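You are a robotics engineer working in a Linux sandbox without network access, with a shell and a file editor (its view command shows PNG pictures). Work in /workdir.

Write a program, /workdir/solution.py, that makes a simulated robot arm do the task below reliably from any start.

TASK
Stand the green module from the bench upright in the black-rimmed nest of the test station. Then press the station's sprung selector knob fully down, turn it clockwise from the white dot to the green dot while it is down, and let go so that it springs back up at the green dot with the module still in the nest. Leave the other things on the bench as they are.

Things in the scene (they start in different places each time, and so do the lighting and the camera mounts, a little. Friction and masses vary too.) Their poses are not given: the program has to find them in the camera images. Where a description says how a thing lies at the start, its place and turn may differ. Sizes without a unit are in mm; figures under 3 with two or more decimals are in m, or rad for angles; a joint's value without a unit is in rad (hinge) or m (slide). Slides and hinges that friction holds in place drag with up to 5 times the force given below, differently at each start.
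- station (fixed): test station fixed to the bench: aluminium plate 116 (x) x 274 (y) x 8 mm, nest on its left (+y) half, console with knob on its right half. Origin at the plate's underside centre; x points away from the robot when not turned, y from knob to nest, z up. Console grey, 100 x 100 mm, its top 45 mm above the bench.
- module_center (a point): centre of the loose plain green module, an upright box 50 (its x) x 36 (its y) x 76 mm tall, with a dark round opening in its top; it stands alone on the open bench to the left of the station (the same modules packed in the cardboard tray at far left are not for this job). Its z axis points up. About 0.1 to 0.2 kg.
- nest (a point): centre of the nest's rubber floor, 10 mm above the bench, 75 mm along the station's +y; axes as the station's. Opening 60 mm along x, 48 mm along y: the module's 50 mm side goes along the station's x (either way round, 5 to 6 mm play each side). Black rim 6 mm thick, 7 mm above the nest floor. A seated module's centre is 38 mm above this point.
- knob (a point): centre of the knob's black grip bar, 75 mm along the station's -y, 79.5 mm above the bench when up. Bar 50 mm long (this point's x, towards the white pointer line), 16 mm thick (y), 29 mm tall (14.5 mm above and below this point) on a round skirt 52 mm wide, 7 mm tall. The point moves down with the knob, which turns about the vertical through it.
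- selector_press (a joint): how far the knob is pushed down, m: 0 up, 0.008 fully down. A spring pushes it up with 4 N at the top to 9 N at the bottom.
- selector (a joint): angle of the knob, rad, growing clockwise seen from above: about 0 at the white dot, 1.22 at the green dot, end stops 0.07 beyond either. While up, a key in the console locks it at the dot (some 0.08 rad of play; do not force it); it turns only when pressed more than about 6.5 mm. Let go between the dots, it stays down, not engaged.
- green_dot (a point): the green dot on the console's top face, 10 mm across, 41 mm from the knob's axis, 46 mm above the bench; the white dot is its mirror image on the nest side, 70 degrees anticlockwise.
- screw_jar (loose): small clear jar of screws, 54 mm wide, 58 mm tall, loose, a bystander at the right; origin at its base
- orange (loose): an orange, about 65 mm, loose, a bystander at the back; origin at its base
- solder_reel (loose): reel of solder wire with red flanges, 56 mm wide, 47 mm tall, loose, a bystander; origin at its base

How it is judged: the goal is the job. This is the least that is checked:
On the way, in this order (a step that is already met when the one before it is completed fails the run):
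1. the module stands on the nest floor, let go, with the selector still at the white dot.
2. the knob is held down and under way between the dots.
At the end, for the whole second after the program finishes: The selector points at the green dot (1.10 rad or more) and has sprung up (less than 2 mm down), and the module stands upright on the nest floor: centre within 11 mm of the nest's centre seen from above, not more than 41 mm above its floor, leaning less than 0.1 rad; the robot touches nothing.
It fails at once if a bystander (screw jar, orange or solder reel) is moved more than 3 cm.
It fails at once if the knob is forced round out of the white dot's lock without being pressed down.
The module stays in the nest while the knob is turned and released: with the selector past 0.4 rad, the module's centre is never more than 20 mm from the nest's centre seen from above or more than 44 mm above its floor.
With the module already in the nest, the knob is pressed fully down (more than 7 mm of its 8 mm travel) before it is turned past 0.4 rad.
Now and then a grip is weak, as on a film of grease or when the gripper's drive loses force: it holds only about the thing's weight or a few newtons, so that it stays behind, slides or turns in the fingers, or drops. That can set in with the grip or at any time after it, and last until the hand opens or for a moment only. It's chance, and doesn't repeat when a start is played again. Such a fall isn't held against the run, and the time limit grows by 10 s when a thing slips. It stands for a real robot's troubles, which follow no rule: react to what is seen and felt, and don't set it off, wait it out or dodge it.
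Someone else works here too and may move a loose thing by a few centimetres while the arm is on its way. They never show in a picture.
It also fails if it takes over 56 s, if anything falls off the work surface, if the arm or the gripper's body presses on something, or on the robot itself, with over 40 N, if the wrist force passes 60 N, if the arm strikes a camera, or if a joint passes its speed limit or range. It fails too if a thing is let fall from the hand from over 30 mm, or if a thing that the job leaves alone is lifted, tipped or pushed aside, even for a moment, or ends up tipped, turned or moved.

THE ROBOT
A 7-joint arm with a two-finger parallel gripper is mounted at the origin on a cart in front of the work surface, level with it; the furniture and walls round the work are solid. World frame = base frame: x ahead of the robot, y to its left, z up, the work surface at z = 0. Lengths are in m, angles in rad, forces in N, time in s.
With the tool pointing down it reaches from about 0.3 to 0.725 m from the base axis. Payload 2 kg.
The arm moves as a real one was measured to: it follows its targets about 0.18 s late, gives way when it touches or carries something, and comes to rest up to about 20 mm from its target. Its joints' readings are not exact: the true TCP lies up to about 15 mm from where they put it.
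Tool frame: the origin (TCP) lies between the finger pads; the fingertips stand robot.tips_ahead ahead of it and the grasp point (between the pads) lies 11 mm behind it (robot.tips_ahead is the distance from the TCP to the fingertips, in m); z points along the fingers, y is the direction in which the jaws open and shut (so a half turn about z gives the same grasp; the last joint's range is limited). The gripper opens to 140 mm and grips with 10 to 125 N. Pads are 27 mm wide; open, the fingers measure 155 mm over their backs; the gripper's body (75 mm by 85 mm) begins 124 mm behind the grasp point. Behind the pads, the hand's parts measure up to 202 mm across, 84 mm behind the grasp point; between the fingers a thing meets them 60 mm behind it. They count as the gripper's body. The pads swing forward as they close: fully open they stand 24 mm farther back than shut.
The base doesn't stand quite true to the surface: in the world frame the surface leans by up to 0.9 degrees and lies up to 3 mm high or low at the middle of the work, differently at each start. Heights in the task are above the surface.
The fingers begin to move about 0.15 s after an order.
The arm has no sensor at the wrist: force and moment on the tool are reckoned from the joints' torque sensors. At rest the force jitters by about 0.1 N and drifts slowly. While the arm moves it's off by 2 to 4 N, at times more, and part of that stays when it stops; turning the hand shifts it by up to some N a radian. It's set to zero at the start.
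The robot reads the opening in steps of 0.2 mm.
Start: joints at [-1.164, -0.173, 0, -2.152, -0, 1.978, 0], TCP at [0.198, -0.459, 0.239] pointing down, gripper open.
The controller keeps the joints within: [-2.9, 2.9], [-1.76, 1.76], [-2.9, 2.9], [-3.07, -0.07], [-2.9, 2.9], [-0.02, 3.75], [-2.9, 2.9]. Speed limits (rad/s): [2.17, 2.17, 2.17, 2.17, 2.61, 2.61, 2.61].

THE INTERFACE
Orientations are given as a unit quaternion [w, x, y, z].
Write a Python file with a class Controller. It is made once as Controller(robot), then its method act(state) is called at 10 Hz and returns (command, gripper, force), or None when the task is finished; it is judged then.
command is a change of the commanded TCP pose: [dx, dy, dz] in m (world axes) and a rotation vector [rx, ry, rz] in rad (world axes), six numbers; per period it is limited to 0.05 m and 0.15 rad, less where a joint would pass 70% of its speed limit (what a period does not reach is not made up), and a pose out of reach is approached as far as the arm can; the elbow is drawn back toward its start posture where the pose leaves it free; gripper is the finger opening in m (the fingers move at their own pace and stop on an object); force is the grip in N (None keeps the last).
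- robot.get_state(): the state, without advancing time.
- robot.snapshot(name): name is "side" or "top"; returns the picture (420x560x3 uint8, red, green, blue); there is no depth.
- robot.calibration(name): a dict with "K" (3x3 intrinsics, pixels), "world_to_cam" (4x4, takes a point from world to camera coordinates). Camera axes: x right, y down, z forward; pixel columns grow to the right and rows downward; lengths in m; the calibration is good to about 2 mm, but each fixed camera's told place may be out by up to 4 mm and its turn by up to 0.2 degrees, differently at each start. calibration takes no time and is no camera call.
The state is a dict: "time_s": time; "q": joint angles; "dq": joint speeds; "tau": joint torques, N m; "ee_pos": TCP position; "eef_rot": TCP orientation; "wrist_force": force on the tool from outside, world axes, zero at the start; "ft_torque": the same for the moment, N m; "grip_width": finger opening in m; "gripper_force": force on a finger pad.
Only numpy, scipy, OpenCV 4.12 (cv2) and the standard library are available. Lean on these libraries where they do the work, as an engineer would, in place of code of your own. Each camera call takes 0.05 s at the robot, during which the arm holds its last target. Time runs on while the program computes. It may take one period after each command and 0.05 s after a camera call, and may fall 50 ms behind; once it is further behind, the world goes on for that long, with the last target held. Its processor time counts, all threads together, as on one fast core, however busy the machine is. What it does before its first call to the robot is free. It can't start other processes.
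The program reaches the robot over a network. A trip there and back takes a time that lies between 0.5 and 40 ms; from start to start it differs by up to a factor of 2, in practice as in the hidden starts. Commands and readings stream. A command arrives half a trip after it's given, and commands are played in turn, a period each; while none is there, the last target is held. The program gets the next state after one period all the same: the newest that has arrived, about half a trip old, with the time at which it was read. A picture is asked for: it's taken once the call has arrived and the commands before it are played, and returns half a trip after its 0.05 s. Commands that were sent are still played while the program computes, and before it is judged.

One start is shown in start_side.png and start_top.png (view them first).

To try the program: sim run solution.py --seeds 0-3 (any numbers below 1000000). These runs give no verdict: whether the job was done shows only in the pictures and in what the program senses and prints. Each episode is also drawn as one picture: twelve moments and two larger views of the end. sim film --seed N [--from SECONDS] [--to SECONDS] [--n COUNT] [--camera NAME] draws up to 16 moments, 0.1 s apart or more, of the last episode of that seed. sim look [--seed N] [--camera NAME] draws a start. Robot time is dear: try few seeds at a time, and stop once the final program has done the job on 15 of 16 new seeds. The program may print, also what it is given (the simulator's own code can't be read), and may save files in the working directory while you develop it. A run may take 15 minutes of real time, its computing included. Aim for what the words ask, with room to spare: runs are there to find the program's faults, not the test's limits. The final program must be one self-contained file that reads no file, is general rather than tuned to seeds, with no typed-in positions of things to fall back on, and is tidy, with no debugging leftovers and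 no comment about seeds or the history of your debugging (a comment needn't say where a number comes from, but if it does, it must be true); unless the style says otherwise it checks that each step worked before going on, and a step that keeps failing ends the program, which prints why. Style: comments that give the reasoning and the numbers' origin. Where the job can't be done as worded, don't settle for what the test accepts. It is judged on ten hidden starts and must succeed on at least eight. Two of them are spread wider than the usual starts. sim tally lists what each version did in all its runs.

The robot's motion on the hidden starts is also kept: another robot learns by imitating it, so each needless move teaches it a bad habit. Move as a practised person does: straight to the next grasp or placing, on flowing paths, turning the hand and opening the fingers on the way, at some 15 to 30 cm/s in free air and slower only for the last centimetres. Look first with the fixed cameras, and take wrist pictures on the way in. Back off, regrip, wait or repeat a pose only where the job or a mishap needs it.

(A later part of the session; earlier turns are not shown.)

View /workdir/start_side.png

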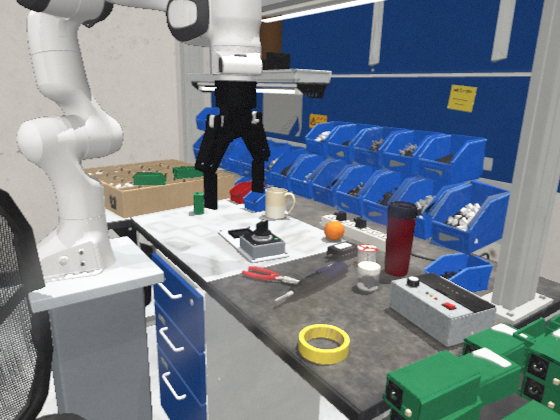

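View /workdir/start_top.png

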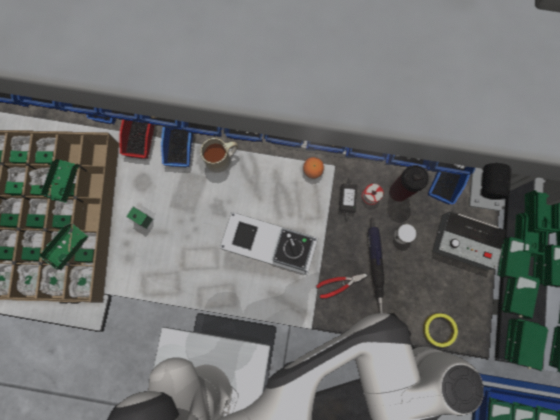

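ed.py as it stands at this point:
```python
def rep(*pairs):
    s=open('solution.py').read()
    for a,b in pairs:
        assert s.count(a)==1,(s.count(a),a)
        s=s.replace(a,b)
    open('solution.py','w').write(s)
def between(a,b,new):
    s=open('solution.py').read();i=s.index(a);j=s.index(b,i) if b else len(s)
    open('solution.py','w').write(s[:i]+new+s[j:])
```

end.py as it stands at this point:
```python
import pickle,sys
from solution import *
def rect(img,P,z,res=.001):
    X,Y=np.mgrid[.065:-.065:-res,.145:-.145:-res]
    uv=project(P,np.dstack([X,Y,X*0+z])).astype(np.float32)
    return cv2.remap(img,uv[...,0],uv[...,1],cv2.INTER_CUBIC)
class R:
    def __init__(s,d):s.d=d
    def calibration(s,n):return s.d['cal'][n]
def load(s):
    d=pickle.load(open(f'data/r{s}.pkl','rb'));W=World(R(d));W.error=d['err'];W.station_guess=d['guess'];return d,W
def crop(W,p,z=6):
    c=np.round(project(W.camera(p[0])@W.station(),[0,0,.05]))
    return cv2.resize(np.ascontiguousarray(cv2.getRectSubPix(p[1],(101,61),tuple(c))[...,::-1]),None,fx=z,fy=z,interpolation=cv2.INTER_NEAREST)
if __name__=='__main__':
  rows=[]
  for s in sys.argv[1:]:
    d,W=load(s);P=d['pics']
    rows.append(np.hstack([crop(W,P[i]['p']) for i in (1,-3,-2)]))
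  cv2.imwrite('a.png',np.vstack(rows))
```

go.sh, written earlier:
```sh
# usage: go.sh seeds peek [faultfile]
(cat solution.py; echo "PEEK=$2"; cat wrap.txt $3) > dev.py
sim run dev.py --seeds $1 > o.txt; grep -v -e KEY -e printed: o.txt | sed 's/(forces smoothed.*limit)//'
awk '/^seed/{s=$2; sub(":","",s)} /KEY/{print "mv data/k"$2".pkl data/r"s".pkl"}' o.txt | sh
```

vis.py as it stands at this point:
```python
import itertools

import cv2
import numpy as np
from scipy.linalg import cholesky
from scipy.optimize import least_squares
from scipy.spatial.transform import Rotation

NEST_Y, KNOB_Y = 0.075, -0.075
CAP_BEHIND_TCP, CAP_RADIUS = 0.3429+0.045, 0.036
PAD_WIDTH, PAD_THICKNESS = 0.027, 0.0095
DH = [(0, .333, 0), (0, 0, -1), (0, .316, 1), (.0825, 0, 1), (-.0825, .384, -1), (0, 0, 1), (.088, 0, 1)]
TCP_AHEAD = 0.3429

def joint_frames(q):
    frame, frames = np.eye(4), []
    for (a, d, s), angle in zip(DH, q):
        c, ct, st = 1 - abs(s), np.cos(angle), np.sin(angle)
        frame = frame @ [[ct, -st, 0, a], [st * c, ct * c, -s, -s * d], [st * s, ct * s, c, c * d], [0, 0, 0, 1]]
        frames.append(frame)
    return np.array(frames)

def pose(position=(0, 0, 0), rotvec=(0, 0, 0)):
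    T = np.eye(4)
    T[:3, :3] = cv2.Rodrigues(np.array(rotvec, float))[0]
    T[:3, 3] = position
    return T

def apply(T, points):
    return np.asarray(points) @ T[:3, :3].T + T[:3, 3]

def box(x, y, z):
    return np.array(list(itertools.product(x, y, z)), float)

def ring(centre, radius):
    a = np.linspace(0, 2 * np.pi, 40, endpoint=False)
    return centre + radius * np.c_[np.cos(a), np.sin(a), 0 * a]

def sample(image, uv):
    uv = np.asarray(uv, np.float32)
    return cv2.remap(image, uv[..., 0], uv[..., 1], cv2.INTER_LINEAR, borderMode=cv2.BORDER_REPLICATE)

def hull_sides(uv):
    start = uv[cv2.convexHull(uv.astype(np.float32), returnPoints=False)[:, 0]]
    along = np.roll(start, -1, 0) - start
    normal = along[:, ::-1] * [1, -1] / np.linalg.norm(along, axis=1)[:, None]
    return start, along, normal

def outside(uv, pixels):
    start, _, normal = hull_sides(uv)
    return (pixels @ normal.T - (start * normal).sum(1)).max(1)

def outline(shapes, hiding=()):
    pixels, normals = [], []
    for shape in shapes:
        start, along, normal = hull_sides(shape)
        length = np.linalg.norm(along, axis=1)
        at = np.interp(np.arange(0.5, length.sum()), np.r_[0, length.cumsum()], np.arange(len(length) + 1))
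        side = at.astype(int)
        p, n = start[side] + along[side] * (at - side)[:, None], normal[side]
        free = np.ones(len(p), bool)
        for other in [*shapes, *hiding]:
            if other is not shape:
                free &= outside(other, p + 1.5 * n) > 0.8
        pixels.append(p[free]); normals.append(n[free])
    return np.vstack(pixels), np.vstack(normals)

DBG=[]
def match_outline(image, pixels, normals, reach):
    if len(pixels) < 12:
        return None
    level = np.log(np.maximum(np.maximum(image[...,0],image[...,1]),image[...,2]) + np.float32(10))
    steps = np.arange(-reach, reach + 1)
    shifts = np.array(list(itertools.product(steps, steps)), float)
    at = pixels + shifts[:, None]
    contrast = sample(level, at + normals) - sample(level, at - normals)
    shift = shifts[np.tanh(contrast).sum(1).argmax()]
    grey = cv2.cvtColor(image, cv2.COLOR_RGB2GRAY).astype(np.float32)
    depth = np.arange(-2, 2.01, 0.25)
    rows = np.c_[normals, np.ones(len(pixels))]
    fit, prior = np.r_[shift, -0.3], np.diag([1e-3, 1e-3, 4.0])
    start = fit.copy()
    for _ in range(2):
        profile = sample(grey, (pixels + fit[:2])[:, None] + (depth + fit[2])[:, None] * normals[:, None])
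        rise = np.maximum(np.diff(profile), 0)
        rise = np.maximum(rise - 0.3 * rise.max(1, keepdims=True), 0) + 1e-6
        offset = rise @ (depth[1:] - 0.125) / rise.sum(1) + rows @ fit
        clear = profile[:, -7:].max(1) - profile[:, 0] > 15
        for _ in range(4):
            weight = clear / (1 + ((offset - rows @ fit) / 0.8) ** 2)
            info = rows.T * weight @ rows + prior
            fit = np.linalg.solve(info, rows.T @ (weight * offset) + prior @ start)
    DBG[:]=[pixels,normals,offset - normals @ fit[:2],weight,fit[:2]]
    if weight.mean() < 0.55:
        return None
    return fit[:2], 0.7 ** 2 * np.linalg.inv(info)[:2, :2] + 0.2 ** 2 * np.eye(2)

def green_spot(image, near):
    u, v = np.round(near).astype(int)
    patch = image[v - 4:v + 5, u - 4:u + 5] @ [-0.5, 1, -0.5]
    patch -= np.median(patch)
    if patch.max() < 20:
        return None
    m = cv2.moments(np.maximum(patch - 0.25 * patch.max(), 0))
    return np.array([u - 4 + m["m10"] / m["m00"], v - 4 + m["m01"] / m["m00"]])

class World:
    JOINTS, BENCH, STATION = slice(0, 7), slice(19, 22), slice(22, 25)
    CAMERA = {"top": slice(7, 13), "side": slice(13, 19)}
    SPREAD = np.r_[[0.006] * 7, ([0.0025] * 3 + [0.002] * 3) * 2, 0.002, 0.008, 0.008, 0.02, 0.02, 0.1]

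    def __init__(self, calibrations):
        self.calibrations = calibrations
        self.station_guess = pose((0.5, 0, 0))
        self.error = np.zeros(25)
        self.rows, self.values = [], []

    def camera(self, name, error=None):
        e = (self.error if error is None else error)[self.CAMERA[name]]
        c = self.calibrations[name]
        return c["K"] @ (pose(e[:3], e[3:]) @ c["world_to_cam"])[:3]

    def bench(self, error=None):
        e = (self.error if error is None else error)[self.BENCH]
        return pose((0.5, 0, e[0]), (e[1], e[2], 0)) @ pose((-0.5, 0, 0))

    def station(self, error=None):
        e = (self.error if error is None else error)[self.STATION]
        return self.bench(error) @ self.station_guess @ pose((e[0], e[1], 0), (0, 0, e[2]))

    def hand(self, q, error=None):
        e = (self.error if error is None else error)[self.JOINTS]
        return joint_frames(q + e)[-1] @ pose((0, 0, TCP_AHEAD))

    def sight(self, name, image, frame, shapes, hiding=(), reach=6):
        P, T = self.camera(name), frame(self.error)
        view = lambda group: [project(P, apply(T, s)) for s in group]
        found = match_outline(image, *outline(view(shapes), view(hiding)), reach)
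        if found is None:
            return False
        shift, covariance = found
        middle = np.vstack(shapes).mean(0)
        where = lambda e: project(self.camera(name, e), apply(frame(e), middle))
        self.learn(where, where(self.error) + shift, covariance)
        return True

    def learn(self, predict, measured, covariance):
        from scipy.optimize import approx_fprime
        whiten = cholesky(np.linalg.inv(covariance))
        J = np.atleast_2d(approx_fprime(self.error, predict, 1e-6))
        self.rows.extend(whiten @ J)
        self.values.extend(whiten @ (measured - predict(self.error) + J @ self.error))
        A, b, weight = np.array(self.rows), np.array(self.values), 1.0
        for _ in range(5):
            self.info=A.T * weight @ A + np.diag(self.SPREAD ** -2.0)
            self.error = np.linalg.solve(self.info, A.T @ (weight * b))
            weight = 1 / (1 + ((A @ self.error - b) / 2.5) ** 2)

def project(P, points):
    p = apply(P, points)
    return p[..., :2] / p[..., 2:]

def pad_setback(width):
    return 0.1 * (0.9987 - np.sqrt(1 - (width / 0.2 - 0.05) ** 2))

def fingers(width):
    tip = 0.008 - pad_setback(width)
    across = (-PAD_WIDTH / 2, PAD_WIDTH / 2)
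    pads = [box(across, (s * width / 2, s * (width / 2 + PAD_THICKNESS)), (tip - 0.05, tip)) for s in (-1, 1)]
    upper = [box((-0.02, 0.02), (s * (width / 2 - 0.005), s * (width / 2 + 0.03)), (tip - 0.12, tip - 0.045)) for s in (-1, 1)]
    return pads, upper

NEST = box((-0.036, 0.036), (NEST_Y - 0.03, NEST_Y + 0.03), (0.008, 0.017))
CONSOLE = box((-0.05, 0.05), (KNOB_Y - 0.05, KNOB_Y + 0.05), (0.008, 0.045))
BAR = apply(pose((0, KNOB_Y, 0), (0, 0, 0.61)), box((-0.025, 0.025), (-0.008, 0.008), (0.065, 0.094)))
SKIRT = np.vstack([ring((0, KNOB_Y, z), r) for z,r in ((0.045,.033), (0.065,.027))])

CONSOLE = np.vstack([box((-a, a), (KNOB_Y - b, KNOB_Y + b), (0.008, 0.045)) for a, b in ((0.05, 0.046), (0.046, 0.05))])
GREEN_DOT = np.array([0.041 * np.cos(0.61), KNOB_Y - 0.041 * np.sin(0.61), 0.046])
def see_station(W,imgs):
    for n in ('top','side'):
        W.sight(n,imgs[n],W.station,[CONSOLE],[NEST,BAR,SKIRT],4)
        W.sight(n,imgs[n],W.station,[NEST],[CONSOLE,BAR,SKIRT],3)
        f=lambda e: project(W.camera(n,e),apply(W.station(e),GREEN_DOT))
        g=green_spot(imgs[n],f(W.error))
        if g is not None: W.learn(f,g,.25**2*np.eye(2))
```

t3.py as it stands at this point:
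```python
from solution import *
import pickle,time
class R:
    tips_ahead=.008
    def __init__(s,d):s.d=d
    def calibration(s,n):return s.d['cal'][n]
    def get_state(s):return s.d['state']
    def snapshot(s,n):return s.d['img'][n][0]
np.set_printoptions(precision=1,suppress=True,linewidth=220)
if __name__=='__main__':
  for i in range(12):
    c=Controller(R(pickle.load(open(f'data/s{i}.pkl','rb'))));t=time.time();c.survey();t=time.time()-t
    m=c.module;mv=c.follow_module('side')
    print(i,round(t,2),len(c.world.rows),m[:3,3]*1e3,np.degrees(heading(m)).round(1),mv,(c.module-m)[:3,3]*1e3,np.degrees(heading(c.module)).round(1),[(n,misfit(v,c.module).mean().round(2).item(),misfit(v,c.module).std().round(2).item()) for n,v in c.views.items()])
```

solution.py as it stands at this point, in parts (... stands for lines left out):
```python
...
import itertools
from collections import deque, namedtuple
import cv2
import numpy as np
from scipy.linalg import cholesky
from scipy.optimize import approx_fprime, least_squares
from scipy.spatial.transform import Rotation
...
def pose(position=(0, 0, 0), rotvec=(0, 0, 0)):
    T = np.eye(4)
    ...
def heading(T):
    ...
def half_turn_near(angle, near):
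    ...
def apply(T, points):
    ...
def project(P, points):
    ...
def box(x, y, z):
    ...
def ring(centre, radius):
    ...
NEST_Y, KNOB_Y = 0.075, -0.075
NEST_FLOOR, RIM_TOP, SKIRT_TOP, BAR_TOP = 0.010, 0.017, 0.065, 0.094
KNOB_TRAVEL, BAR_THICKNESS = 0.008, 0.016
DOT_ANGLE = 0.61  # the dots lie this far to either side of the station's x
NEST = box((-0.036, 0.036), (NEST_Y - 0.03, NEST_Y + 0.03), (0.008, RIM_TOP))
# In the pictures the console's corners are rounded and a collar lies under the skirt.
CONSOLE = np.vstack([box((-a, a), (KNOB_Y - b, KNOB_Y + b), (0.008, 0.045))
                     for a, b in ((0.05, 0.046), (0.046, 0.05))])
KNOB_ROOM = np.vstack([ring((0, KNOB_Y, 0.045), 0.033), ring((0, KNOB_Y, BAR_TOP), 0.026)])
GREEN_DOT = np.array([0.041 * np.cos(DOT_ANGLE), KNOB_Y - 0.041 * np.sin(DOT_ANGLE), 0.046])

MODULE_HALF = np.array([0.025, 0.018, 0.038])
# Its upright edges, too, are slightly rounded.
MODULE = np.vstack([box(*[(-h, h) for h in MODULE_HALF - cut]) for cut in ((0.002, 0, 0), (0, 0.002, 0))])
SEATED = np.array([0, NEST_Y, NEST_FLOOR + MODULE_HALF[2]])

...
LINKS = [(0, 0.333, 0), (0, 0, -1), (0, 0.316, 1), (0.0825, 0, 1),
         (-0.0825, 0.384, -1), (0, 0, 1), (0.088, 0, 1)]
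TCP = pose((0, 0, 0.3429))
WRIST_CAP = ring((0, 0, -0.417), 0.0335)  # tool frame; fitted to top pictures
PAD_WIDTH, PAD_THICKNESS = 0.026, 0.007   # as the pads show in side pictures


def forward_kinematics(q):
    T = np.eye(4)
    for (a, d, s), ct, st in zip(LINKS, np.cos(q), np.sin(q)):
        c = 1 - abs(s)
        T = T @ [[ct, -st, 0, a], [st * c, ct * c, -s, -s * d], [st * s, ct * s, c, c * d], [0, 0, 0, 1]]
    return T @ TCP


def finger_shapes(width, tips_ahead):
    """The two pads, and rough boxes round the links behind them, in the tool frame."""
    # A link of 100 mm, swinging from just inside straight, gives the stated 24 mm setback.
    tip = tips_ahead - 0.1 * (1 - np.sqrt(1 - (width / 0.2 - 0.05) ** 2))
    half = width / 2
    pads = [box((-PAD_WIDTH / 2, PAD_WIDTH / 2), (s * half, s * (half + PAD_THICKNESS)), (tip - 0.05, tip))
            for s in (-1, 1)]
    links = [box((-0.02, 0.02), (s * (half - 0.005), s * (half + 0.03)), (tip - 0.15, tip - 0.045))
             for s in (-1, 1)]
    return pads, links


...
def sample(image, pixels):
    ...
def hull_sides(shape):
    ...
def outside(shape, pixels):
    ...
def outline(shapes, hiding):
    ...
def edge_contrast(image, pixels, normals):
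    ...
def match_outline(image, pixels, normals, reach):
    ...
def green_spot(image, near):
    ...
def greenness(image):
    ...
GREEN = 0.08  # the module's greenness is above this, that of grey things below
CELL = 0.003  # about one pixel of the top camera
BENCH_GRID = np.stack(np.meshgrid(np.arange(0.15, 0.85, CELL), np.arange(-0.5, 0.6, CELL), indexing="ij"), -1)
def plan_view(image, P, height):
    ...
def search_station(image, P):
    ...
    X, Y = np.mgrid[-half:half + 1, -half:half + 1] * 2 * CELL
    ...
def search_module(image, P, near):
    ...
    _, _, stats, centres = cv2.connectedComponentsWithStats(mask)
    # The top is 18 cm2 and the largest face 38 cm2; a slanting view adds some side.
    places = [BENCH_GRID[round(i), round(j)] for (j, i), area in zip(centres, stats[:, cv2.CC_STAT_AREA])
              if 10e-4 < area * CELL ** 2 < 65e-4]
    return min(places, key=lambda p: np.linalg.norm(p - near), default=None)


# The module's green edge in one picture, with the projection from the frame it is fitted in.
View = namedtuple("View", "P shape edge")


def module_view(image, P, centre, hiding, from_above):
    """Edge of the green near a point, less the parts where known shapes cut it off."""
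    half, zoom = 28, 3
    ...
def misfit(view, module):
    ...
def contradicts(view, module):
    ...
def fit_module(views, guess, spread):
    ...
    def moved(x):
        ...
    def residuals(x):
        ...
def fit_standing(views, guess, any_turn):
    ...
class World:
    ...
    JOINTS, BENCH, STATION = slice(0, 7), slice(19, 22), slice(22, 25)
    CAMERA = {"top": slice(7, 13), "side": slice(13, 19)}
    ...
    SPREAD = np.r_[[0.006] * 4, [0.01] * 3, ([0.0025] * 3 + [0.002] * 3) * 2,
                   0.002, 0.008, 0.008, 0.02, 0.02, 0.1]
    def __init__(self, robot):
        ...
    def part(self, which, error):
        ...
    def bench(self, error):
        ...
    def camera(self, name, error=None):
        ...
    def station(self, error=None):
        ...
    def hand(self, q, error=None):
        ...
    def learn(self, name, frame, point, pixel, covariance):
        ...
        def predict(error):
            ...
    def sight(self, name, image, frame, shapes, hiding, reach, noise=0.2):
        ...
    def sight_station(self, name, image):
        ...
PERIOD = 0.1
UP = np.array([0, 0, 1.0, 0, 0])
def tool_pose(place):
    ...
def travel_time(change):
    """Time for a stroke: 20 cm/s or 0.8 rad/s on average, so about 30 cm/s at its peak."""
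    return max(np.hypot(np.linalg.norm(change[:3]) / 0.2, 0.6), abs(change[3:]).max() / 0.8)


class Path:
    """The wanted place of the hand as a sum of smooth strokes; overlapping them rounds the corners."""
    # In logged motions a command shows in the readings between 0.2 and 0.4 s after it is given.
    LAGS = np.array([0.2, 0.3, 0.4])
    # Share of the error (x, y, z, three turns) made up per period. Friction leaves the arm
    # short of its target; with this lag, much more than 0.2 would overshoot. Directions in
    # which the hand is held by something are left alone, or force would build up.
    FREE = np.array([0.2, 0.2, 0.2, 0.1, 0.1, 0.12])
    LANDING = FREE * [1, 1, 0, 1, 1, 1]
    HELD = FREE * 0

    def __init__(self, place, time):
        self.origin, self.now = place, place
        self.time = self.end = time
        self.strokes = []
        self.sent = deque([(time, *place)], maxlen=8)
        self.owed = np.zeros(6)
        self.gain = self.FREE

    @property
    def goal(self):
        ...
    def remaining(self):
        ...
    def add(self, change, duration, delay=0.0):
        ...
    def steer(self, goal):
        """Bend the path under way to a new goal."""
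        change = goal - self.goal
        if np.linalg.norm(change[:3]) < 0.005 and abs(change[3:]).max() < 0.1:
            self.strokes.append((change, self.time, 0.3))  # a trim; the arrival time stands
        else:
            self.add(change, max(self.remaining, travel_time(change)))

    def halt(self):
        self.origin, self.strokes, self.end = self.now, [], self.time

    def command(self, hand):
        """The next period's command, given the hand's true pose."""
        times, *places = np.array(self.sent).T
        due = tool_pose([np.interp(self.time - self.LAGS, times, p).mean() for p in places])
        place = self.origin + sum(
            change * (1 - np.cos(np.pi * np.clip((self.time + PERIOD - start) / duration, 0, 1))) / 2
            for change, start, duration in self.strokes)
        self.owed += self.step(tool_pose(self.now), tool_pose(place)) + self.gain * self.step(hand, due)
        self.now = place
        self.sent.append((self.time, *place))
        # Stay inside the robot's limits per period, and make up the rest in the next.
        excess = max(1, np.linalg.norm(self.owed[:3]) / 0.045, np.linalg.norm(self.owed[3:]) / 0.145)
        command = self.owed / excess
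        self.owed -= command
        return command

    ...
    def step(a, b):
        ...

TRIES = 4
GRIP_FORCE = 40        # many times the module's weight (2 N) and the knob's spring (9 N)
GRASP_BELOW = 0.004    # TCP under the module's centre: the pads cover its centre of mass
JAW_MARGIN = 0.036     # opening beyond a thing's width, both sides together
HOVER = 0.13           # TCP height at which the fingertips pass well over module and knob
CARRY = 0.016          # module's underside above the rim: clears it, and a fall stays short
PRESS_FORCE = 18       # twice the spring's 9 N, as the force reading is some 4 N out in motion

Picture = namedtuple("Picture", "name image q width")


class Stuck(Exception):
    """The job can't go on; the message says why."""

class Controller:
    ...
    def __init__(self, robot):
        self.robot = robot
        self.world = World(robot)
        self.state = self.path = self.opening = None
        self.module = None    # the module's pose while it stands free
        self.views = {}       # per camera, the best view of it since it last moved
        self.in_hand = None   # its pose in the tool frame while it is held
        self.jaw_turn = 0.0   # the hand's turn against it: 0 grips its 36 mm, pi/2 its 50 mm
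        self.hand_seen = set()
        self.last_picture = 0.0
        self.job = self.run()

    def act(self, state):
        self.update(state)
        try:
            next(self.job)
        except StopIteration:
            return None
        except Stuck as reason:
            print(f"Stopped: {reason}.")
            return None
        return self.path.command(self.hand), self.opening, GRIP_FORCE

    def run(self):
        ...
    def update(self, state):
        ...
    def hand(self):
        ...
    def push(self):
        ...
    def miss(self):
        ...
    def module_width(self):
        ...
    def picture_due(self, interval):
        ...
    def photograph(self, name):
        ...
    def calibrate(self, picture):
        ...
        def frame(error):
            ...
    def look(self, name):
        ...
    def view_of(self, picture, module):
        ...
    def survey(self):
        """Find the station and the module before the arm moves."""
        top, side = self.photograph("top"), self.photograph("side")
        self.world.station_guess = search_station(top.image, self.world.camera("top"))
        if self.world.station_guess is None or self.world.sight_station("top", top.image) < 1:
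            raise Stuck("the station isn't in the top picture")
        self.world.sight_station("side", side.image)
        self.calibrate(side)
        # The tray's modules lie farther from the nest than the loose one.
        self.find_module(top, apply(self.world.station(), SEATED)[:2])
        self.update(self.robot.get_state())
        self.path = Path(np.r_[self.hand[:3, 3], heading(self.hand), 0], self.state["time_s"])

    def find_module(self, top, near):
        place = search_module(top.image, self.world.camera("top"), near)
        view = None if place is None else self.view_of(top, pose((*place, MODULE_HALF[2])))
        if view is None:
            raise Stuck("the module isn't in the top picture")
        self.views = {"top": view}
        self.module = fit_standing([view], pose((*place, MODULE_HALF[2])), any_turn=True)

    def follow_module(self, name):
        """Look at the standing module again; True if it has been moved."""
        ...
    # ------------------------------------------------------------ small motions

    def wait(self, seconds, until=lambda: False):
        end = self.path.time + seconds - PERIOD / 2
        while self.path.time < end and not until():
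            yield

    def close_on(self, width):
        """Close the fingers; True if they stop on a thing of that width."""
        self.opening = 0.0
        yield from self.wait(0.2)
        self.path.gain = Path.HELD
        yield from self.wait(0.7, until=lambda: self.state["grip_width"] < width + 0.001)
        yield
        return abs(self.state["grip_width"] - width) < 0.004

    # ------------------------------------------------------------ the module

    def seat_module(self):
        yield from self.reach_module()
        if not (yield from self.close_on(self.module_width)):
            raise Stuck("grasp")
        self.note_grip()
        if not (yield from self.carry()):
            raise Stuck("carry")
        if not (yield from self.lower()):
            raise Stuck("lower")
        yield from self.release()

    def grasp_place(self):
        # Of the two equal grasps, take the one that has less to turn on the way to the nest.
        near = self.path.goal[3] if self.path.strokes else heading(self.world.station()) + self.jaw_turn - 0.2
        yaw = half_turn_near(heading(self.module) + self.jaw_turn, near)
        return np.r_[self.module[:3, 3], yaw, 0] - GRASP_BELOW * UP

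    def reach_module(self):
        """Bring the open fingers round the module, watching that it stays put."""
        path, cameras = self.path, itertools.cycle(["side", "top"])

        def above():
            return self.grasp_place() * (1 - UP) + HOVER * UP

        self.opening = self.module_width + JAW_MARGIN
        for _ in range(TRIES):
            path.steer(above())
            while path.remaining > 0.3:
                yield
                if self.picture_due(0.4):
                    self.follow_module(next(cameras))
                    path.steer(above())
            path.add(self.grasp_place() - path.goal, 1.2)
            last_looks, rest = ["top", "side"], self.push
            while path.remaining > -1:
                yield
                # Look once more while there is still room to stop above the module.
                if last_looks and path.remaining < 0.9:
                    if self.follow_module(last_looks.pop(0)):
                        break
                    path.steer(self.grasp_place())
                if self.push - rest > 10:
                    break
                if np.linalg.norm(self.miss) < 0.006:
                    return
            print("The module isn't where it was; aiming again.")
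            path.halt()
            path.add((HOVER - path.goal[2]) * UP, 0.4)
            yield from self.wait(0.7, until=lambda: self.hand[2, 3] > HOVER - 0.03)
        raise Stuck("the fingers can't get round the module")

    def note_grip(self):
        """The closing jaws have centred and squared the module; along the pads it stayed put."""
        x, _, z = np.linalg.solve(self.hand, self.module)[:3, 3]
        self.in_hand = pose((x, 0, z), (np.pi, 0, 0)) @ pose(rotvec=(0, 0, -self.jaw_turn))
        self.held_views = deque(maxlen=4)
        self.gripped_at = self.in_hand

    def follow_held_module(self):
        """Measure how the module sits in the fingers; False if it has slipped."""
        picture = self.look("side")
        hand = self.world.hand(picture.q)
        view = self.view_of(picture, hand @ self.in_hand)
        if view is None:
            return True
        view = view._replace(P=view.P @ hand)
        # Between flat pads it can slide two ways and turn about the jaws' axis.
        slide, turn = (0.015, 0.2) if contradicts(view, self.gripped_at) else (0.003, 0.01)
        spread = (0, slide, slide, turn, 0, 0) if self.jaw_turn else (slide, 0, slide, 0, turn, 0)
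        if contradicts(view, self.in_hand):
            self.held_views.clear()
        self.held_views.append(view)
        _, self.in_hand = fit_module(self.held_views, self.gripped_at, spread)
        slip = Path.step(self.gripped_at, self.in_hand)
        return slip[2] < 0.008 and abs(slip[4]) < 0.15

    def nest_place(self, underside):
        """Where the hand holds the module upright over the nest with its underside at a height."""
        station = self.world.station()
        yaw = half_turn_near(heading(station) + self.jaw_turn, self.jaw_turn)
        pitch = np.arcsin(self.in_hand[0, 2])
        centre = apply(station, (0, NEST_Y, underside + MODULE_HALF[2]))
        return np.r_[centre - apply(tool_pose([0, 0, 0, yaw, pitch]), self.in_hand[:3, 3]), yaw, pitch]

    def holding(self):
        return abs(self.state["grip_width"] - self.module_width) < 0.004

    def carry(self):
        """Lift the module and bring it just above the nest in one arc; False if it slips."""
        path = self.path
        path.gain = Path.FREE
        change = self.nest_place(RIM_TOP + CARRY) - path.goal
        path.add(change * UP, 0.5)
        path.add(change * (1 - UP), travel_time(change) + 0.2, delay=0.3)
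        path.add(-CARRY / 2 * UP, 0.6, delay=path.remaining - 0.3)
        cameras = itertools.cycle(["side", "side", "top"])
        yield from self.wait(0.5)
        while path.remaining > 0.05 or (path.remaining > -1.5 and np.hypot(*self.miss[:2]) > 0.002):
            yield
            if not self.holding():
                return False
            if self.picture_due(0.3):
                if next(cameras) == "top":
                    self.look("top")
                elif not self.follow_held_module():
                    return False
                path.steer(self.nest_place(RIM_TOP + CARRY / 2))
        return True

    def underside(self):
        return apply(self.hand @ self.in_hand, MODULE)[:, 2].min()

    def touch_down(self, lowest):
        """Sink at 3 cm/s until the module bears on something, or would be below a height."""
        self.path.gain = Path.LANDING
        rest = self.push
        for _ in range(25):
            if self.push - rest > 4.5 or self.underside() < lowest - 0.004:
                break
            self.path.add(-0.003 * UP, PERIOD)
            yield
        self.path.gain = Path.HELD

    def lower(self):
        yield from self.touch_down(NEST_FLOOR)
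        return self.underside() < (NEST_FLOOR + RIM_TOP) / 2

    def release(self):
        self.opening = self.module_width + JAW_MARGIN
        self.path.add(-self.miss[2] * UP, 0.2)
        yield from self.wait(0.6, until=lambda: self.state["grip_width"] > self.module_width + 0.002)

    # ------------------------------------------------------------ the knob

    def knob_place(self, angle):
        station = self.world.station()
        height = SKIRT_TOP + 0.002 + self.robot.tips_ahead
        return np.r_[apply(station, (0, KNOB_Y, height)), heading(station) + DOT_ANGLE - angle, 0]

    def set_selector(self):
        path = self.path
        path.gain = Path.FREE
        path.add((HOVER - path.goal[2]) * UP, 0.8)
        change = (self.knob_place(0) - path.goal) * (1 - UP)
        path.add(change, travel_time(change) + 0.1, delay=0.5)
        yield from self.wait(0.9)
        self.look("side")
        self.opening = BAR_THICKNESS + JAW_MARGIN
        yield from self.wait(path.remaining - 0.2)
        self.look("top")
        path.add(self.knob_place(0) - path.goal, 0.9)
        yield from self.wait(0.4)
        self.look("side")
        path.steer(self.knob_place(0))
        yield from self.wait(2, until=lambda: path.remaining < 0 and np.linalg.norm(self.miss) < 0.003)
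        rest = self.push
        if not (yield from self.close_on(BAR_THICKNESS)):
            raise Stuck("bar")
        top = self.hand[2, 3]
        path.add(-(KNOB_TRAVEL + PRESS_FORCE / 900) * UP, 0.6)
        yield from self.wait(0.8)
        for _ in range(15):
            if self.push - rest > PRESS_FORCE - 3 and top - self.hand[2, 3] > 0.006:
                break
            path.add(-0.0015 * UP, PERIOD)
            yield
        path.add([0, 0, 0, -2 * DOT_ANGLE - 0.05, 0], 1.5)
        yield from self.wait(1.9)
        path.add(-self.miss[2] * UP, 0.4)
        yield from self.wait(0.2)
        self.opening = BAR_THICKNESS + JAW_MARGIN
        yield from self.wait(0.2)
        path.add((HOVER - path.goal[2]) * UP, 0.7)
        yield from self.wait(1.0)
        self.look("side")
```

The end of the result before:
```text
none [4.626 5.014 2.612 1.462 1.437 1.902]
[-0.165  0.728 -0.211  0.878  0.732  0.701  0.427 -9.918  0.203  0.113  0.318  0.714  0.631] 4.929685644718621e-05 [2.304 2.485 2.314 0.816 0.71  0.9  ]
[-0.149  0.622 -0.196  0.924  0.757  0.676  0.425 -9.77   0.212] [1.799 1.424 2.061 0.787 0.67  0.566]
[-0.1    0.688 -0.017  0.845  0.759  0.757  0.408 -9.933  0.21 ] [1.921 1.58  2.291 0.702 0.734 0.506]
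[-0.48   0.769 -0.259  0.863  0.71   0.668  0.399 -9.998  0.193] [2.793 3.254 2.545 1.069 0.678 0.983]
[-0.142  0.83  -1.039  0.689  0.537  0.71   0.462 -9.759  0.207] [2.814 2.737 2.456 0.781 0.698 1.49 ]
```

```bash
cd /workdir; sed '/^def res/,$d' idf.py | sed "s/q=q,J=/q=q,dq=np.array([s['dq'] for s in S]),J=/" > idf2.py; cat >> idf2.py <<'E'
for d in D:
    d['v']=(d['J']@d['dq'][...,None])[...,0];d['a']=np.gradient(d['v'],d['t'],axis=0)
def res(x,d):
    f,b,de,lag,kx,kr,w,dx,dr,m=x[:7],x[7:14],np.exp(x[14]),*x[15:]
    s=np.zeros(7);S=[]
    for dq in np.diff(d['q'],axis=0,prepend=d['q'][:1]): s=s+(np.sign(dq)-s)*(1-np.exp(-abs(dq)/de));S.append(s)
    J=d['J'];JT=J.transpose(0,2,1);K=JT@(np.r_[[kx*750]*3,[kr*15]*3][:,None]*J)+np.diag([40,30,50,25,35,25,10])
    tau=f*np.array(S)+b*d['dq']+w*J[:,2]*d['load'][:,None]+(JT@(d['v']*np.r_[[dx]*3,[dr]*3]+d['a']*np.r_[[m]*3,0,0,0])[...,None])[...,0]
    r=((err(d,lag,.01)-(J@np.linalg.solve(K,tau[...,None]))[...,0])*Wt)[d['ok']]
    return r-r.mean(0)
x0=np.r_[[.5]*7,4,6,5,5,3,2,1,-8,.03,.5,1,1,37,2,5]
r=least_squares(lambda x:np.vstack([res(x,d) for d in D]).ravel(),x0,diff_step=1e-3,loss='soft_l1',x_scale='jac');print(r.x,r.fun.reshape(-1,6).std(0))
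for d in D:
    r1=least_squares(lambda x:res(np.r_[x[:7],r.x[7:15],x[7],r.x[16:]],d).ravel(),np.r_[r.x[:7],r.x[15]],diff_step=1e-3,loss='soft_l1');print(r1.x,r1.fun.reshape(-1,6).std(0))
E
python3 idf2.py e0 e1 r0 r1
```

```text
[  0.19    0.507   0.111   0.636   0.914   0.625   0.446   5.452   5.832   7.716   6.175   0.977   3.022   1.232 -10.182   0.085   0.241   0.756   0.477  11.994   1.333   4.07 ] [2.191 2.944 2.017 0.948 0.723 1.234]
[0.37  0.542 0.309 0.737 0.858 0.655 0.489 0.085] [1.807 1.731 1.786 0.855 0.621 0.521]
[0.084 0.54  0.152 0.638 0.947 0.639 0.44  0.085] [1.897 2.024 1.941 0.843 0.657 0.592]
[0.066 0.449 0.239 0.59  0.887 0.602 0.401 0.085] [2.458 4.314 2.237 1.039 0.832 1.986]
[ 0.232  0.454 -0.598  0.469  0.935  0.571  0.524  0.087] [2.636 3.916 2.176 1.008 0.817 1.769]
```

```bash
cd /workdir; python3 - <<'E'
from ed import *
between('def forward_kinematics','def finger_shapes','''def joint_frames(q):
    frames = [np.eye(4)]
    for (a, d, s), ct, st in zip(LINKS, np.cos(q), np.sin(q)):
        c = 1 - abs(s)
        link = [[ct, -st, 0, a], [st * c, ct * c, -s, -s * d], [st * s, ct * s, c, c * d], [0, 0, 0, 1]]
        frames.append(frames[-1] @ link)
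    return np.array(frames[1:])


def forward_kinematics(q):
    return joint_frames(q)[-1] @ TCP


def jacobian(q):
    frames = joint_frames(q)
    axes, tcp = frames[:, :3, 2], (frames[-1] @ TCP)[:3, 3]
    return np.hstack([np.cross(axes, tcp - frames[:, :3, 3]), axes]).T


''')
rep(('''GREEN_DOT = np''','''BAR = box((-0.025, 0.025), (-BAR_THICKNESS / 2, BAR_THICKNESS / 2), (SKIRT_TOP, BAR_TOP))
GREEN_DOT = np'''),
('''# The module's green edge in one''','''def search_clutter(image, P):
    """Bench points under coloured things other than green ones: the tray, bins and the like."""
    plan = plan_view(image, P, 0.0)
    hue, saturation, _ = cv2.split(cv2.cvtColor(cv2.blur(plan, (3, 3)), cv2.COLOR_RGB2HSV))
    coloured = np.uint8((saturation > 60) & ((hue < 25) | (hue > 95)))
    return BENCH_GRID[cv2.morphologyEx(coloured, cv2.MORPH_OPEN, np.ones((4, 4))) > 0]


def knob_depth(image, P, angle):
    """How far down the knob is, from its bar's outline; P projects from the station's frame."""
    depths, scores = np.linspace(-0.002, KNOB_TRAVEL + 0.002, 13), []
    for depth in depths:
        bar = project(P @ pose((0, KNOB_Y, -depth), (0, 0, DOT_ANGLE - angle)), BAR)
        pixels, normals = outline([bar], [])
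        top = normals[:, 1] < -0.7
        scores.append(edge_contrast(image, pixels[None, top], normals[top]))
    return depths[np.argmax(scores)]


# The module's green edge in one'''),
('''    HELD = FREE * 0
''','''    TURNING = FREE * [0, 0, 0, 0, 0, 1]
    HELD = FREE * 0
    # A model of how the joints' friction (N m) holds the arm back, fitted to logged motions.
    FRICTION = np.array([0.1, 0.6, 0.1, 0.75, 0.7, 0.6, 0.4])
    JOINT_STIFFNESS = np.diag([40, 30, 50, 25, 35, 25, 10])
    TOOL_STIFFNESS = np.diag([240, 240, 240, 11, 11, 11])
'''),
('''        self.gain = self.FREE

''','''        self.sliding = np.zeros(7)  # -1 to 1: which way each joint last moved
        self.lead = np.zeros(6)
        self.gain = self.FREE

'''),
('''    def halt(self):
        self.origin, self.strokes, self.end = self.now, [], self.time

    def command(self, hand):
        """The next period's command, given the hand's true pose."""''','''    def halt(self, hand):
        """Stop short: drop the strokes and draw the target back to the hand that trails it."""
        self.origin, self.strokes, self.end = self.now, [], self.time
        self.add(np.r_[hand[:3, 3] - self.now[:3], 0, 0] / 2, PERIOD)  # the hand coasts the other half

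    def friction_lead(self, q, step):
        """How far the target must run ahead to overcome the friction of a step."""
        J = jacobian(q)
        turns = np.insert(np.linalg.solve(np.delete(J, 2, 1), step), 2, 0)  # the elbow keeps its posture
        self.sliding += (np.sign(turns) - self.sliding) * -np.expm1(-abs(turns) / 0.002)
        stiffness = J.T @ self.TOOL_STIFFNESS @ J + self.JOINT_STIFFNESS
        return J @ np.linalg.solve(stiffness, self.FRICTION * self.sliding)

    def command(self, hand, q):
        """The next period's command, given the hand's true pose and the joint angles."""'''),
('''        self.owed += self.step(tool_pose(self.now), tool_pose(place)) + self.gain * self.step(hand, due)
        self.now = place
''','''        step = self.step(tool_pose(self.now), tool_pose(place))
        # At speed most of the error is mere timing, and making it up would overshoot the goal.
        step += self.gain * self.step(hand, due) / (1 + np.linalg.norm(place[:3] - due[:3, 3]) / 0.04)
        lead = self.friction_lead(q, step)
        self.owed += step + lead - self.lead
        self.now, self.lead = place, lead
'''),
('self.path.command(self.hand)','self.path.command(self.hand, self.state["q"])'),
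('''PRESS_FORCE = 18       # twice the spring's 9 N, as the force reading is some 4 N out in motion
''','''SKIRT_GAP = 0.003      # fingertips over the knob's skirt, which they press if the grip slips
BOTTOMED = 13          # the spring's 9 N plus the 4 N that the force reading may be out
PRESS_STROKE = 0.030   # the knob's travel, and enough more for 17 N at the arm's 0.75 N/mm
GREEN_ANGLE = 2 * DOT_ANGLE + 0.02  # a little over, for the pads' give; the end stop is 0.07 over
'''),
('''        self.hand_seen = set()
''','''        self.grasp_yaw = None
        self.gripped_at = None             # in_hand as it was when the fingers closed
        self.held_views = deque(maxlen=4)  # the latest side views since then
        self.clutter = None
        self.hand_seen = set()             # the cameras that have found the hand
'''),
('''        self.calibrate(side)
''','''        self.calibrate(side)
        self.clutter = search_clutter(top.image, self.world.camera("top"))
'''),
('''        self.module = fit_standing([view], pose((*place, MODULE_HALF[2])), any_turn=True)
''','''        self.module = fit_standing([view], pose((*place, MODULE_HALF[2])), any_turn=True)
        if misfit(view, self.module).mean() > 1.3:  # its sides are much larger than its top
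            raise Stuck("the module has fallen over")
'''),
('''    def close_on(self, width):''','''    def open_from(self, width, margin=JAW_MARGIN):
        self.opening = width + margin
        yield from self.wait(0.6, until=lambda: self.state["grip_width"] > width + 0.002)

    def rise(self, duration):
        self.path.gain = Path.FREE
        self.path.add((HOVER - self.path.goal[2]) * UP, duration)

    def gripping(self, width):
        return abs(self.state["grip_width"] + 0.001 - width) < 0.003  # the pads sink in about 1 mm

    def close_on(self, width):'''),
('return abs(self.state["grip_width"] - width) < 0.004','return self.gripping(width)'),
)
between('    def seat_module(self):',None,'''    def seat_module(self):
        """Ends with the module checked in the nest and the hand on its way to the knob."""
        for attempt in range(TRIES):
            if attempt:
                yield from self.find_module_again()
            yield from self.reach_module()
            if not self.hand_seen >= {"side"}:
                raise Stuck("the side camera can't find the fingers, so the nest can't be hit")
            placed = yield from self.transfer()
            yield from self.let_go()
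            self.rise(0.8)
            if placed:
                # The trailing finger must be above the module before the hand moves off.
                change = (self.knob_place(0) - self.path.goal) * (1 - UP)
                self.path.add(change, travel_time(change) + 0.2, delay=0.45)
                yield from self.wait(0.9)
                if self.seated(self.look("side")):
                    return
            print("The module isn't in the nest; fetching it again.")
        raise Stuck("the module won't stand in the nest")

    def find_module_again(self):
        """Swing the arm to the left, out of the top camera's line of sight, and look."""
        x, y, *_ = self.path.goal
        aside = np.r_[apply(pose(rotvec=(0, 0, 0.3)), (x, y, 0.2)), self.path.goal[3], 0]
        self.path.add(aside - self.path.goal, 1.0, delay=max(self.path.remaining - 0.2, 0))
        yield from self.wait(self.path.remaining + 0.2)
        self.find_module(self.look("top"), self.module[:2, 3])

    def choose_grasp(self):
        """Grip across the 36 mm, unless only the other way leaves the hand room."""
        local = abs((self.clutter - self.module[:2, 3]) @ self.module[:2, :2])

        def room(axis):
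            # In the pictures the knuckles stand 32 mm out from the pads and are 40 mm thick.
            half = np.full(2, 0.02)
            half[axis] = MODULE_HALF[axis] + JAW_MARGIN / 2 + 0.032
            return (local - half).max(1).min(initial=1)

        self.jaw_turn = np.pi / 2 if room(1) < min(room(0), 0.01) else 0.0
        self.opening = self.module_width + JAW_MARGIN
        # Of the two equal grasps, take the one that has less to turn on the way to the nest.
        self.grasp_yaw = half_turn_near(heading(self.module) + self.jaw_turn, heading(self.world.station()))

    def grasp_place(self):
        yaw = half_turn_near(heading(self.module) + self.jaw_turn, self.grasp_yaw)
        return np.r_[self.module[:3, 3], yaw, 0] - GRASP_BELOW * UP

    def reach_module(self):
        """Bring the open fingers round the module, watching that it stays put."""
        path, cameras = self.path, itertools.cycle(["side", "top"])

        def above():
            return self.grasp_place() * (1 - UP) + HOVER * UP

        for _ in range(TRIES):
            self.choose_grasp()
            path.steer(above())
            while path.remaining > 0.3:
                yield
                if self.picture_due(0.4):
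                    if self.follow_module(next(cameras)):
                        print("The module has been moved; following it.")
                        self.choose_grasp()
                    path.steer(above())
            if (yield from self.descend_on_module()):
                return
            print("The module isn't where it was; aiming again.")
            path.halt(self.hand)
            self.rise(0.4)
            yield from self.wait(0.4)
            yield from self.wait(0.5, until=lambda: self.hand[2, 3] > HOVER - 0.02)
            for name in ("side", "top"):
                self.follow_module(name)
        raise Stuck("the fingers can't get round the module")

    def descend_on_module(self):
        """False if the module is seen to have moved or a finger lands on something."""
        path, rest = self.path, self.push
        path.add(self.grasp_place() - path.goal, 1.2)
        # By now the top camera sees past the wrist again, and there is still room to stop.
        last_looks = ["top", "side"]
        while path.remaining > -1 and self.push - rest < 10:
            yield
            if last_looks and path.remaining < 0.9:
                if self.follow_module(last_looks.pop(0)):
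                    return False
                path.steer(self.grasp_place())
            if np.linalg.norm(self.miss) < 0.006:  # the rest is covered before the fingers start
                return True
        return False

    def transfer(self):
        """Grip the module and set it on the nest's floor; False if it leaves the fingers."""
        for attempt in range(TRIES):
            if not (yield from self.close_on(self.module_width)):
                return False
            self.note_grip(measure=attempt > 0)
            if (yield from self.carry()) and (yield from self.lower()):
                return True
            self.path.halt(self.hand)
            if self.state["grip_width"] < self.module_width / 2:
                return False
            print("The module has slipped; gripping it afresh.")
            yield from self.loosen()
        raise Stuck("the module keeps slipping")

    def note_grip(self, measure):
        """The closing jaws have centred and squared the module; along the pads it stayed put."""
        x, _, z = np.linalg.solve(self.hand, self.module)[:3, 3]
        self.gripped_at = self.in_hand = pose((x, 0, z), (np.pi, 0, 0)) @ pose(rotvec=(0, 0, -self.jaw_turn))
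        self.held_views.clear()
        if measure:  # after a slip its place is known only roughly
            self.follow_held_module()
            self.gripped_at = self.in_hand

    def follow_held_module(self):
        """Measure how the module sits in the fingers; False if it has slipped."""
        picture = self.look("side")
        hand = self.world.hand(picture.q)
        view = self.view_of(picture, hand @ self.in_hand)
        if view is not None:
            view = view._replace(P=view.P @ hand)
            # Between flat pads it can slide two ways and turn about the jaws' axis.
            slide, turn = (0.015, 0.2) if contradicts(view, self.gripped_at) else (0.002, 0.01)
            spread = (0, slide, slide, turn, 0, 0) if self.jaw_turn else (slide, 0, slide, 0, turn, 0)
            if contradicts(view, self.in_hand):
                self.held_views.clear()
            self.held_views.append(view)
            _, self.in_hand = fit_module(self.held_views, self.gripped_at, spread)
        self.module = hand @ self.in_hand
        slip = Path.step(self.gripped_at, self.in_hand)
        return slip[2] < CARRY / 2 and abs(slip[4]) < 0.15

    def nest_place(self, underside):
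        """Where the hand holds the module upright over the nest with its underside at a height."""
        station = self.world.station()
        yaw = half_turn_near(heading(station) + self.jaw_turn, (heading(station) + self.grasp_yaw) / 2)
        pitch = np.arcsin(self.in_hand[0, 2])
        centre = apply(station, (0, NEST_Y, underside + MODULE_HALF[2]))
        return np.r_[centre - apply(tool_pose([0, 0, 0, yaw, pitch]), self.in_hand[:3, 3]), yaw, pitch]

    def carry(self):
        """Lift the module and bring it just above the nest in one arc; False if it slips."""
        path = self.path
        path.gain = Path.FREE
        change = self.nest_place(RIM_TOP + CARRY) - path.goal
        path.add(change * UP, 0.5)
        path.add(change * (1 - UP), travel_time(change) + 0.3, delay=0.3)
        path.add(-CARRY / 2 * UP, 0.6, delay=path.remaining - 0.3)
        self.look("top")
        yield from self.wait(0.4)
        # Go on down only when well inside the nest's 5 mm of play.
        while path.remaining > 0.15 or (path.remaining > -1.5 and np.hypot(*self.miss[:2]) > 0.003):
            yield
            if not self.gripping(self.module_width):
                return False
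            if self.picture_due(0.2):
                if not self.follow_held_module():
                    return False
                path.steer(self.nest_place(RIM_TOP + CARRY / 2))
        return True

    def underside(self):
        return apply(self.hand @ self.in_hand, MODULE)[:, 2].min()

    def touch_down(self, lowest):
        """Sink at 3 cm/s until the module bears on something, or would be below a height."""
        self.path.gain = Path.LANDING
        rest = self.push
        for _ in range(25):
            if self.push - rest > 4.5 or self.underside() < lowest - 0.004:
                break
            self.path.add(-0.003 * UP, PERIOD)
            yield
        self.path.gain = Path.HELD

    def lower(self):
        """Set the module on the nest's floor, told from the rim by its height; False if it slips."""
        def in_nest():
            return self.underside() < (NEST_FLOOR + RIM_TOP) / 2

        # A miss is likeliest along the side camera's line of sight, so that is where to search.
        sight = np.r_[self.world.camera("side")[2, :2], 0, 0, 0]
        for attempt, nudge in enumerate((0, 0, 0.005, -0.005)):
            if attempt:
                print("The module is on the rim; lifting it over.")
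                self.path.gain = Path.FREE
                change = self.nest_place(RIM_TOP + CARRY / 2) + nudge * sight - self.path.goal
                self.path.add(change * UP, 0.3)
                self.path.add(change * (1 - UP), 0.4, delay=0.2)
                yield from self.wait(0.8)
                yield from self.wait(1, until=lambda: np.hypot(*self.miss[:2]) < 0.002)
            yield from self.touch_down(NEST_FLOOR)
            if in_nest():
                return True
            firm = self.follow_held_module()
            if in_nest() or not firm:  # it may have slid down into the nest by itself
                return in_nest()
        raise Stuck("the module keeps landing on the nest's rim")

    def let_go(self, margin=JAW_MARGIN):
        """Open the fingers, easing off so that the hand doesn't drop as they let go."""
        self.path.add(-self.miss[2] * UP, 0.2)
        yield from self.open_from(self.module_width, margin)

    def loosen(self):
        """Stand a slipped module down and slide back down it, the fingers too close for it to topple."""
        yield from self.wait(0.2)
        self.follow_held_module()
        if self.underside() > 0.003:
            yield from self.touch_down(0.0)
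        yield from self.let_go(margin=0.016)
        yield from self.wait(0.2)
        self.held_views.clear()
        self.follow_held_module()
        self.path.gain = Path.FREE
        self.path.add(np.r_[self.module[:3, 3], self.path.goal[3], 0] - GRASP_BELOW * UP - self.path.goal, 0.5)
        yield from self.wait(0.7)

    def seated(self, side):
        """Does the side picture show the module upright on the nest's floor?"""
        nominal = self.world.station() @ pose(SEATED)
        view = self.view_of(side, nominal)
        if view is None:
            return False
        _, self.module = fit_module([view], nominal, (0.002, 0.002, 0.003, 0.04, 0.04, 0.04))
        off = Path.step(nominal, self.module)
        return np.hypot(*off[:2]) < 0.009 and abs(off[2]) < 0.005 and np.hypot(*off[3:5]) < 0.09

    # ------------------------------------------------------------ the knob

    def set_selector(self):
        angle, depth = 0.0, 0.0
        # Should it stay down at the green dot, try a little to either side.
        for target in GREEN_ANGLE + np.array([0, 0.05, -0.05]):
            yield from self.press_knob(angle, depth)
            yield from self.turn_knob(target)
            # Ease off first, so that the fingers open without scraping over the skirt.
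            self.path.add((KNOB_TRAVEL - self.miss[2]) * UP, 0.4)
            yield from self.wait(0.2)
            yield from self.open_from(BAR_THICKNESS)
            self.rise(0.7)
            yield from self.wait(0.9)
            side = self.photograph("side")
            if not self.seated(side):
                raise Stuck("the module has left the nest")
            # The bar's rounded top reads a little low, hence more than half the travel.
            if knob_depth(side.image, self.world.camera("side") @ self.world.station(), target) < 0.0055:
                return
            print("The knob hasn't sprung up; adjusting it.")
            angle, depth = target, KNOB_TRAVEL
        raise Stuck("the knob won't spring up at the green dot")

    def knob_place(self, angle, depth=0.0):
        station = self.world.station()
        height = SKIRT_TOP - depth + SKIRT_GAP + self.robot.tips_ahead
        return np.r_[apply(station, (0, KNOB_Y, height)), heading(station) + DOT_ANGLE - angle, 0]

    def press_knob(self, angle, depth):
        """Grip the bar, which stands at an angle and a depth, and push it down to its stop."""
        path = self.path
        for _ in range(TRIES):
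            self.opening = BAR_THICKNESS + JAW_MARGIN
            yield from self.wait(path.remaining - 0.3)
            self.look("top")
            path.add(self.knob_place(angle, depth) - path.goal, 1.0)
            yield from self.wait(0.4)
            self.look("side")
            path.steer(self.knob_place(angle, depth))
            rest = self.push
            yield from self.wait(path.remaining + 0.6,
                                 until=lambda: np.linalg.norm(self.miss) < 0.004 or self.push - rest > BOTTOMED)
            if self.miss[2] > -0.005 and (yield from self.close_on(BAR_THICKNESS)):
                if (yield from self.push_home(rest, KNOB_TRAVEL - depth)):
                    return
            print("The knob isn't gripped and down; starting over.")
            yield from self.let_go()
            self.rise(0.7)
            yield from self.wait(0.7)
        raise Stuck("the knob can't be gripped and pressed down")

    def push_home(self, rest, travel):
        """True once the knob has gone down and stands still under more than its spring's force."""
        top = height = self.hand[2, 3]
        self.path.add(-(PRESS_STROKE - KNOB_TRAVEL + travel) * UP, 0.6)
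        for _ in range(25):
            yield
            sunk, height = height - self.hand[2, 3], self.hand[2, 3]
            force = self.push - rest
            if force > BOTTOMED and sunk < 0.0005 and top - height > travel - 0.003:
                return True
            if self.path.remaining < -0.15 and force < 2 * BOTTOMED:
                self.path.add(-0.004 * UP, PERIOD)
        return False

    def turn_knob(self, target):
        """Turn the pressed knob to an angle. While the jaws stay shut on the bar, it turns as they do."""
        path, yaw = self.path, self.knob_place(target)[3]
        rest = self.state["ft_torque"][2]

        def jammed():
            return abs(self.state["ft_torque"][2] - rest) > 1.5  # it turns freely with under 0.5 N m

        def slipped():
            return not self.gripping(BAR_THICKNESS)

        def short():
            return abs(heading(self.hand) - yaw)

        for _ in range(TRIES):
            path.gain = Path.TURNING
            change = np.array([0, 0, 0, yaw - path.goal[3], 0])
            path.add(change, travel_time(change))
            yield from self.wait(path.remaining + 0.6, until=lambda: jammed() or slipped() or short() < 0.02)
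            if not slipped() and short() < 0.06:
                return
            path.halt(tool_pose(path.now))  # keeps the downward push
            path.add([0, 0, 0, heading(self.hand) - path.goal[3], 0], 0.2)
            # Opened this little, the fingertips stay on the skirt and hold the knob down.
            print("The knob isn't following the hand; gripping it afresh.")
            self.opening = BAR_THICKNESS + 0.02
            path.add(-SKIRT_GAP * UP, 0.2)
            yield from self.wait(0.5)
            yield from self.close_on(BAR_THICKNESS)
        raise Stuck("the knob won't turn")
''')
E
cat > t5.py <<'E'
from t3 import *
for i in range(12):
    c=Controller(R(pickle.load(open(f'data/s{i}.pkl','rb'))));c.survey();c.choose_grasp()
    k=c.clutter;m=c.module[:2,3];n=k[np.linalg.norm(k-m,axis=1).argmin()]
    print(i,m*1e3,n*1e3,c.jaw_turn,k[(abs(k[:,0]-.48)<.05)&(k[:,1]>.1)][:,1].min().round(3))
import end
for s in (0,1):
    d,W=end.load(s)
    print([(round(p['t'],1),round(knob_depth(p['p'][1],W.camera('side')@W.station(),1.24)*1e3)) for p in d['pics'][-3:] if p['p'][0]=='side'])
E
python3 t5.py
cat > sm.py <<'E'
from end import *
np.set_printoptions(precision=1,suppress=True,linewidth=220,floatmode='fixed')
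for s in sys.argv[1:]:
    d,W=load(s);L=d['log'];S=W.station();o=[s,'T%.1f'%L[-1]['st']['time_s']]
    try:
        ph=lambda k:[l for l in L if k in l['ph']]
        l=ph('let_go')[-1];o+=['placed',((np.linalg.solve(S,l['hand'])@l['in_hand'])[:3,3]-SEATED)*1e3]
        m=L[-1]['module'];f=Path.step(S@pose(SEATED),m);o+=['seen',f[:3]*1e3,'tilt%.2f'%np.hypot(*f[3:5])]
        if d['pics'][-2]['ph']=='' :
            v=module_view(d['pics'][-2]['p'][1],W.camera('top'),apply(S,SEATED),[],True)
            if v: o+=['TOP',(np.linalg.solve(S,fit_module([v],S@pose(SEATED),(.02,.02,0,0,0,.2))[1])[:2,3]-SEATED[:2])*1e3]
        p=ph('push_home');t=ph('turn_knob');k=lambda l:(np.linalg.solve(S,l['hand'])[:3,3]-[0,KNOB_Y,0])*1e3
        e=L[[i for i,l in enumerate(L) if l is t[-1]][0]+3]
        o+=['knob',k(p[0]),k(t[-1]),'F%.0f'%min(l['st']['wrist_force'][2]-p[0]['st']['wrist_force'][2] for l in t),'Tz%.2f'%max(abs(l['st']['ft_torque'][2]-t[0]['st']['ft_torque'][2]) for l in t),'ang%.3f'%(heading(S)+DOT_ANGLE-heading(e['hand']))]
        o+=['down%.0f'%(knob_depth(d['pics'][-1]['p'][1],W.camera('side')@S,1.24)*1e3),'rows',len(d['res']),'%.2f'%d['res'].std()]
    except Exception as x:o+=[repr(x)]
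    print(*o)
E
sh go.sh 2-5 12; python3 sm.py 0 1 2 3 4 5
```

```text
0 [485.3 148.8] [639. 193.] 0.0 0.388
1 [521.1 165.7] [636. 196.] 0.0 0.385
2 [523.2 226.6] [636. 226.] 0.0 0.391
3 [483.9 317.7] [474. 388.] 0.0 0.385
4 [530. 311.] [519. 397.] 0.0 0.388
5 [507.8 180.4] [636. 199.] 0.0 0.385
6 [450.3 316.9] [444. 391.] 1.5707963267948966 0.391
7 [450.2 270.5] [426. 388.] 0.0 0.391
8 [434.6 281.2] [417. 379.] 0.0 0.382
9 [542.1 213.6] [633. 223.] 0.0 0.388
10 [533.3 262.8] [633. 262.] 0.0 0.391
11 [470.5 261.6] [468. 388.] 0.0 0.385
[(16.9, 2), (18.2, 4)]
[(18.9, 3), (20.3, 3)]
seed 2: ran (18.62 s, 0.21 s of it while the program computed)
  peaks : {'wrist_N': 15.87, 'joint_speed': 0.49}; upsets: ['module was moved 19 mm at 3.3 s']
    The module has been moved; following it.
    Done: the module is in the nest and the selector is up at the green dot.
seed 3: ran (18.99 s, 0.2 s of it while the program computed)
  peaks : {'wrist_N': 17.37, 'joint_speed': 0.48}; upsets: ['module was moved 25 mm at 3.2 s']
    The module has been moved; following it.
    Done: the module is in the nest and the selector is up at the green dot.
seed 4: ran (19.6 s, 0.21 s of it while the program computed)
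  peaks : {'wrist_N': 19.9, 'joint_speed': 0.5}
    Done: the module is in the nest and the selector is up at the green dot.
seed 5: ran (18.57 s, 0.21 s of it while the program computed)
  peaks : {'wrist_N': 18.83, 'joint_speed': 0.49}
    Done: the module is in the nest and the selector is up at the green dot.
seed 2 drawn, picture: /workdir/pics/film_20_2.png
seed 3 drawn, picture: /workdir/pics/film_20_3.png
seed 4 drawn, picture: /workdir/pics/film_20_4.png
seed 5 drawn, picture: /workdir/pics/film_20_5.png
4 run
0 T16.9 IndexError('list index out of range')
1 T18.9 IndexError('list index out of range')
2 T16.0 placed [-0.2  0.3  2.1] seen [ 0.3 -0.2  0.6] tilt0.01 TOP [0.3 0.6] knob [ 1.8  0.4 76.2] [ 2.7 -3.6 67.7] F8 Tz0.15 ang1.240 down4 rows 40 1.08
3 T16.3 placed [ 0.0 -0.9  2.1] seen [-0.2  0.5 -1.0] tilt0.02 TOP [-3.6 -2.1] knob [ 0.8  1.3 73.4] [ 2.2  0.8 65.1] F9 Tz0.09 ang1.243 down7 rows 46 1.15
4 T17.0 placed [ 0.3 -1.2 -0.2] seen [ 0.5 -0.5 -1.6] tilt0.01 TOP [-0.0 -3.2] knob [ 0.4  1.8 75.3] [ 1.2  2.2 66.9] F13 Tz0.22 ang1.238 down2 rows 46 0.60
5 T15.9 placed [ 0.2 -0.3 -1.8] seen [ 0.6 -0.5 -2.2] tilt0.02 TOP [-1.2 -2.6] knob [ 1.9  2.5 74.9] [ 2.5 -0.0 66.6] F9 Tz0.81 ang1.244 down3 rows 44 1.68
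```

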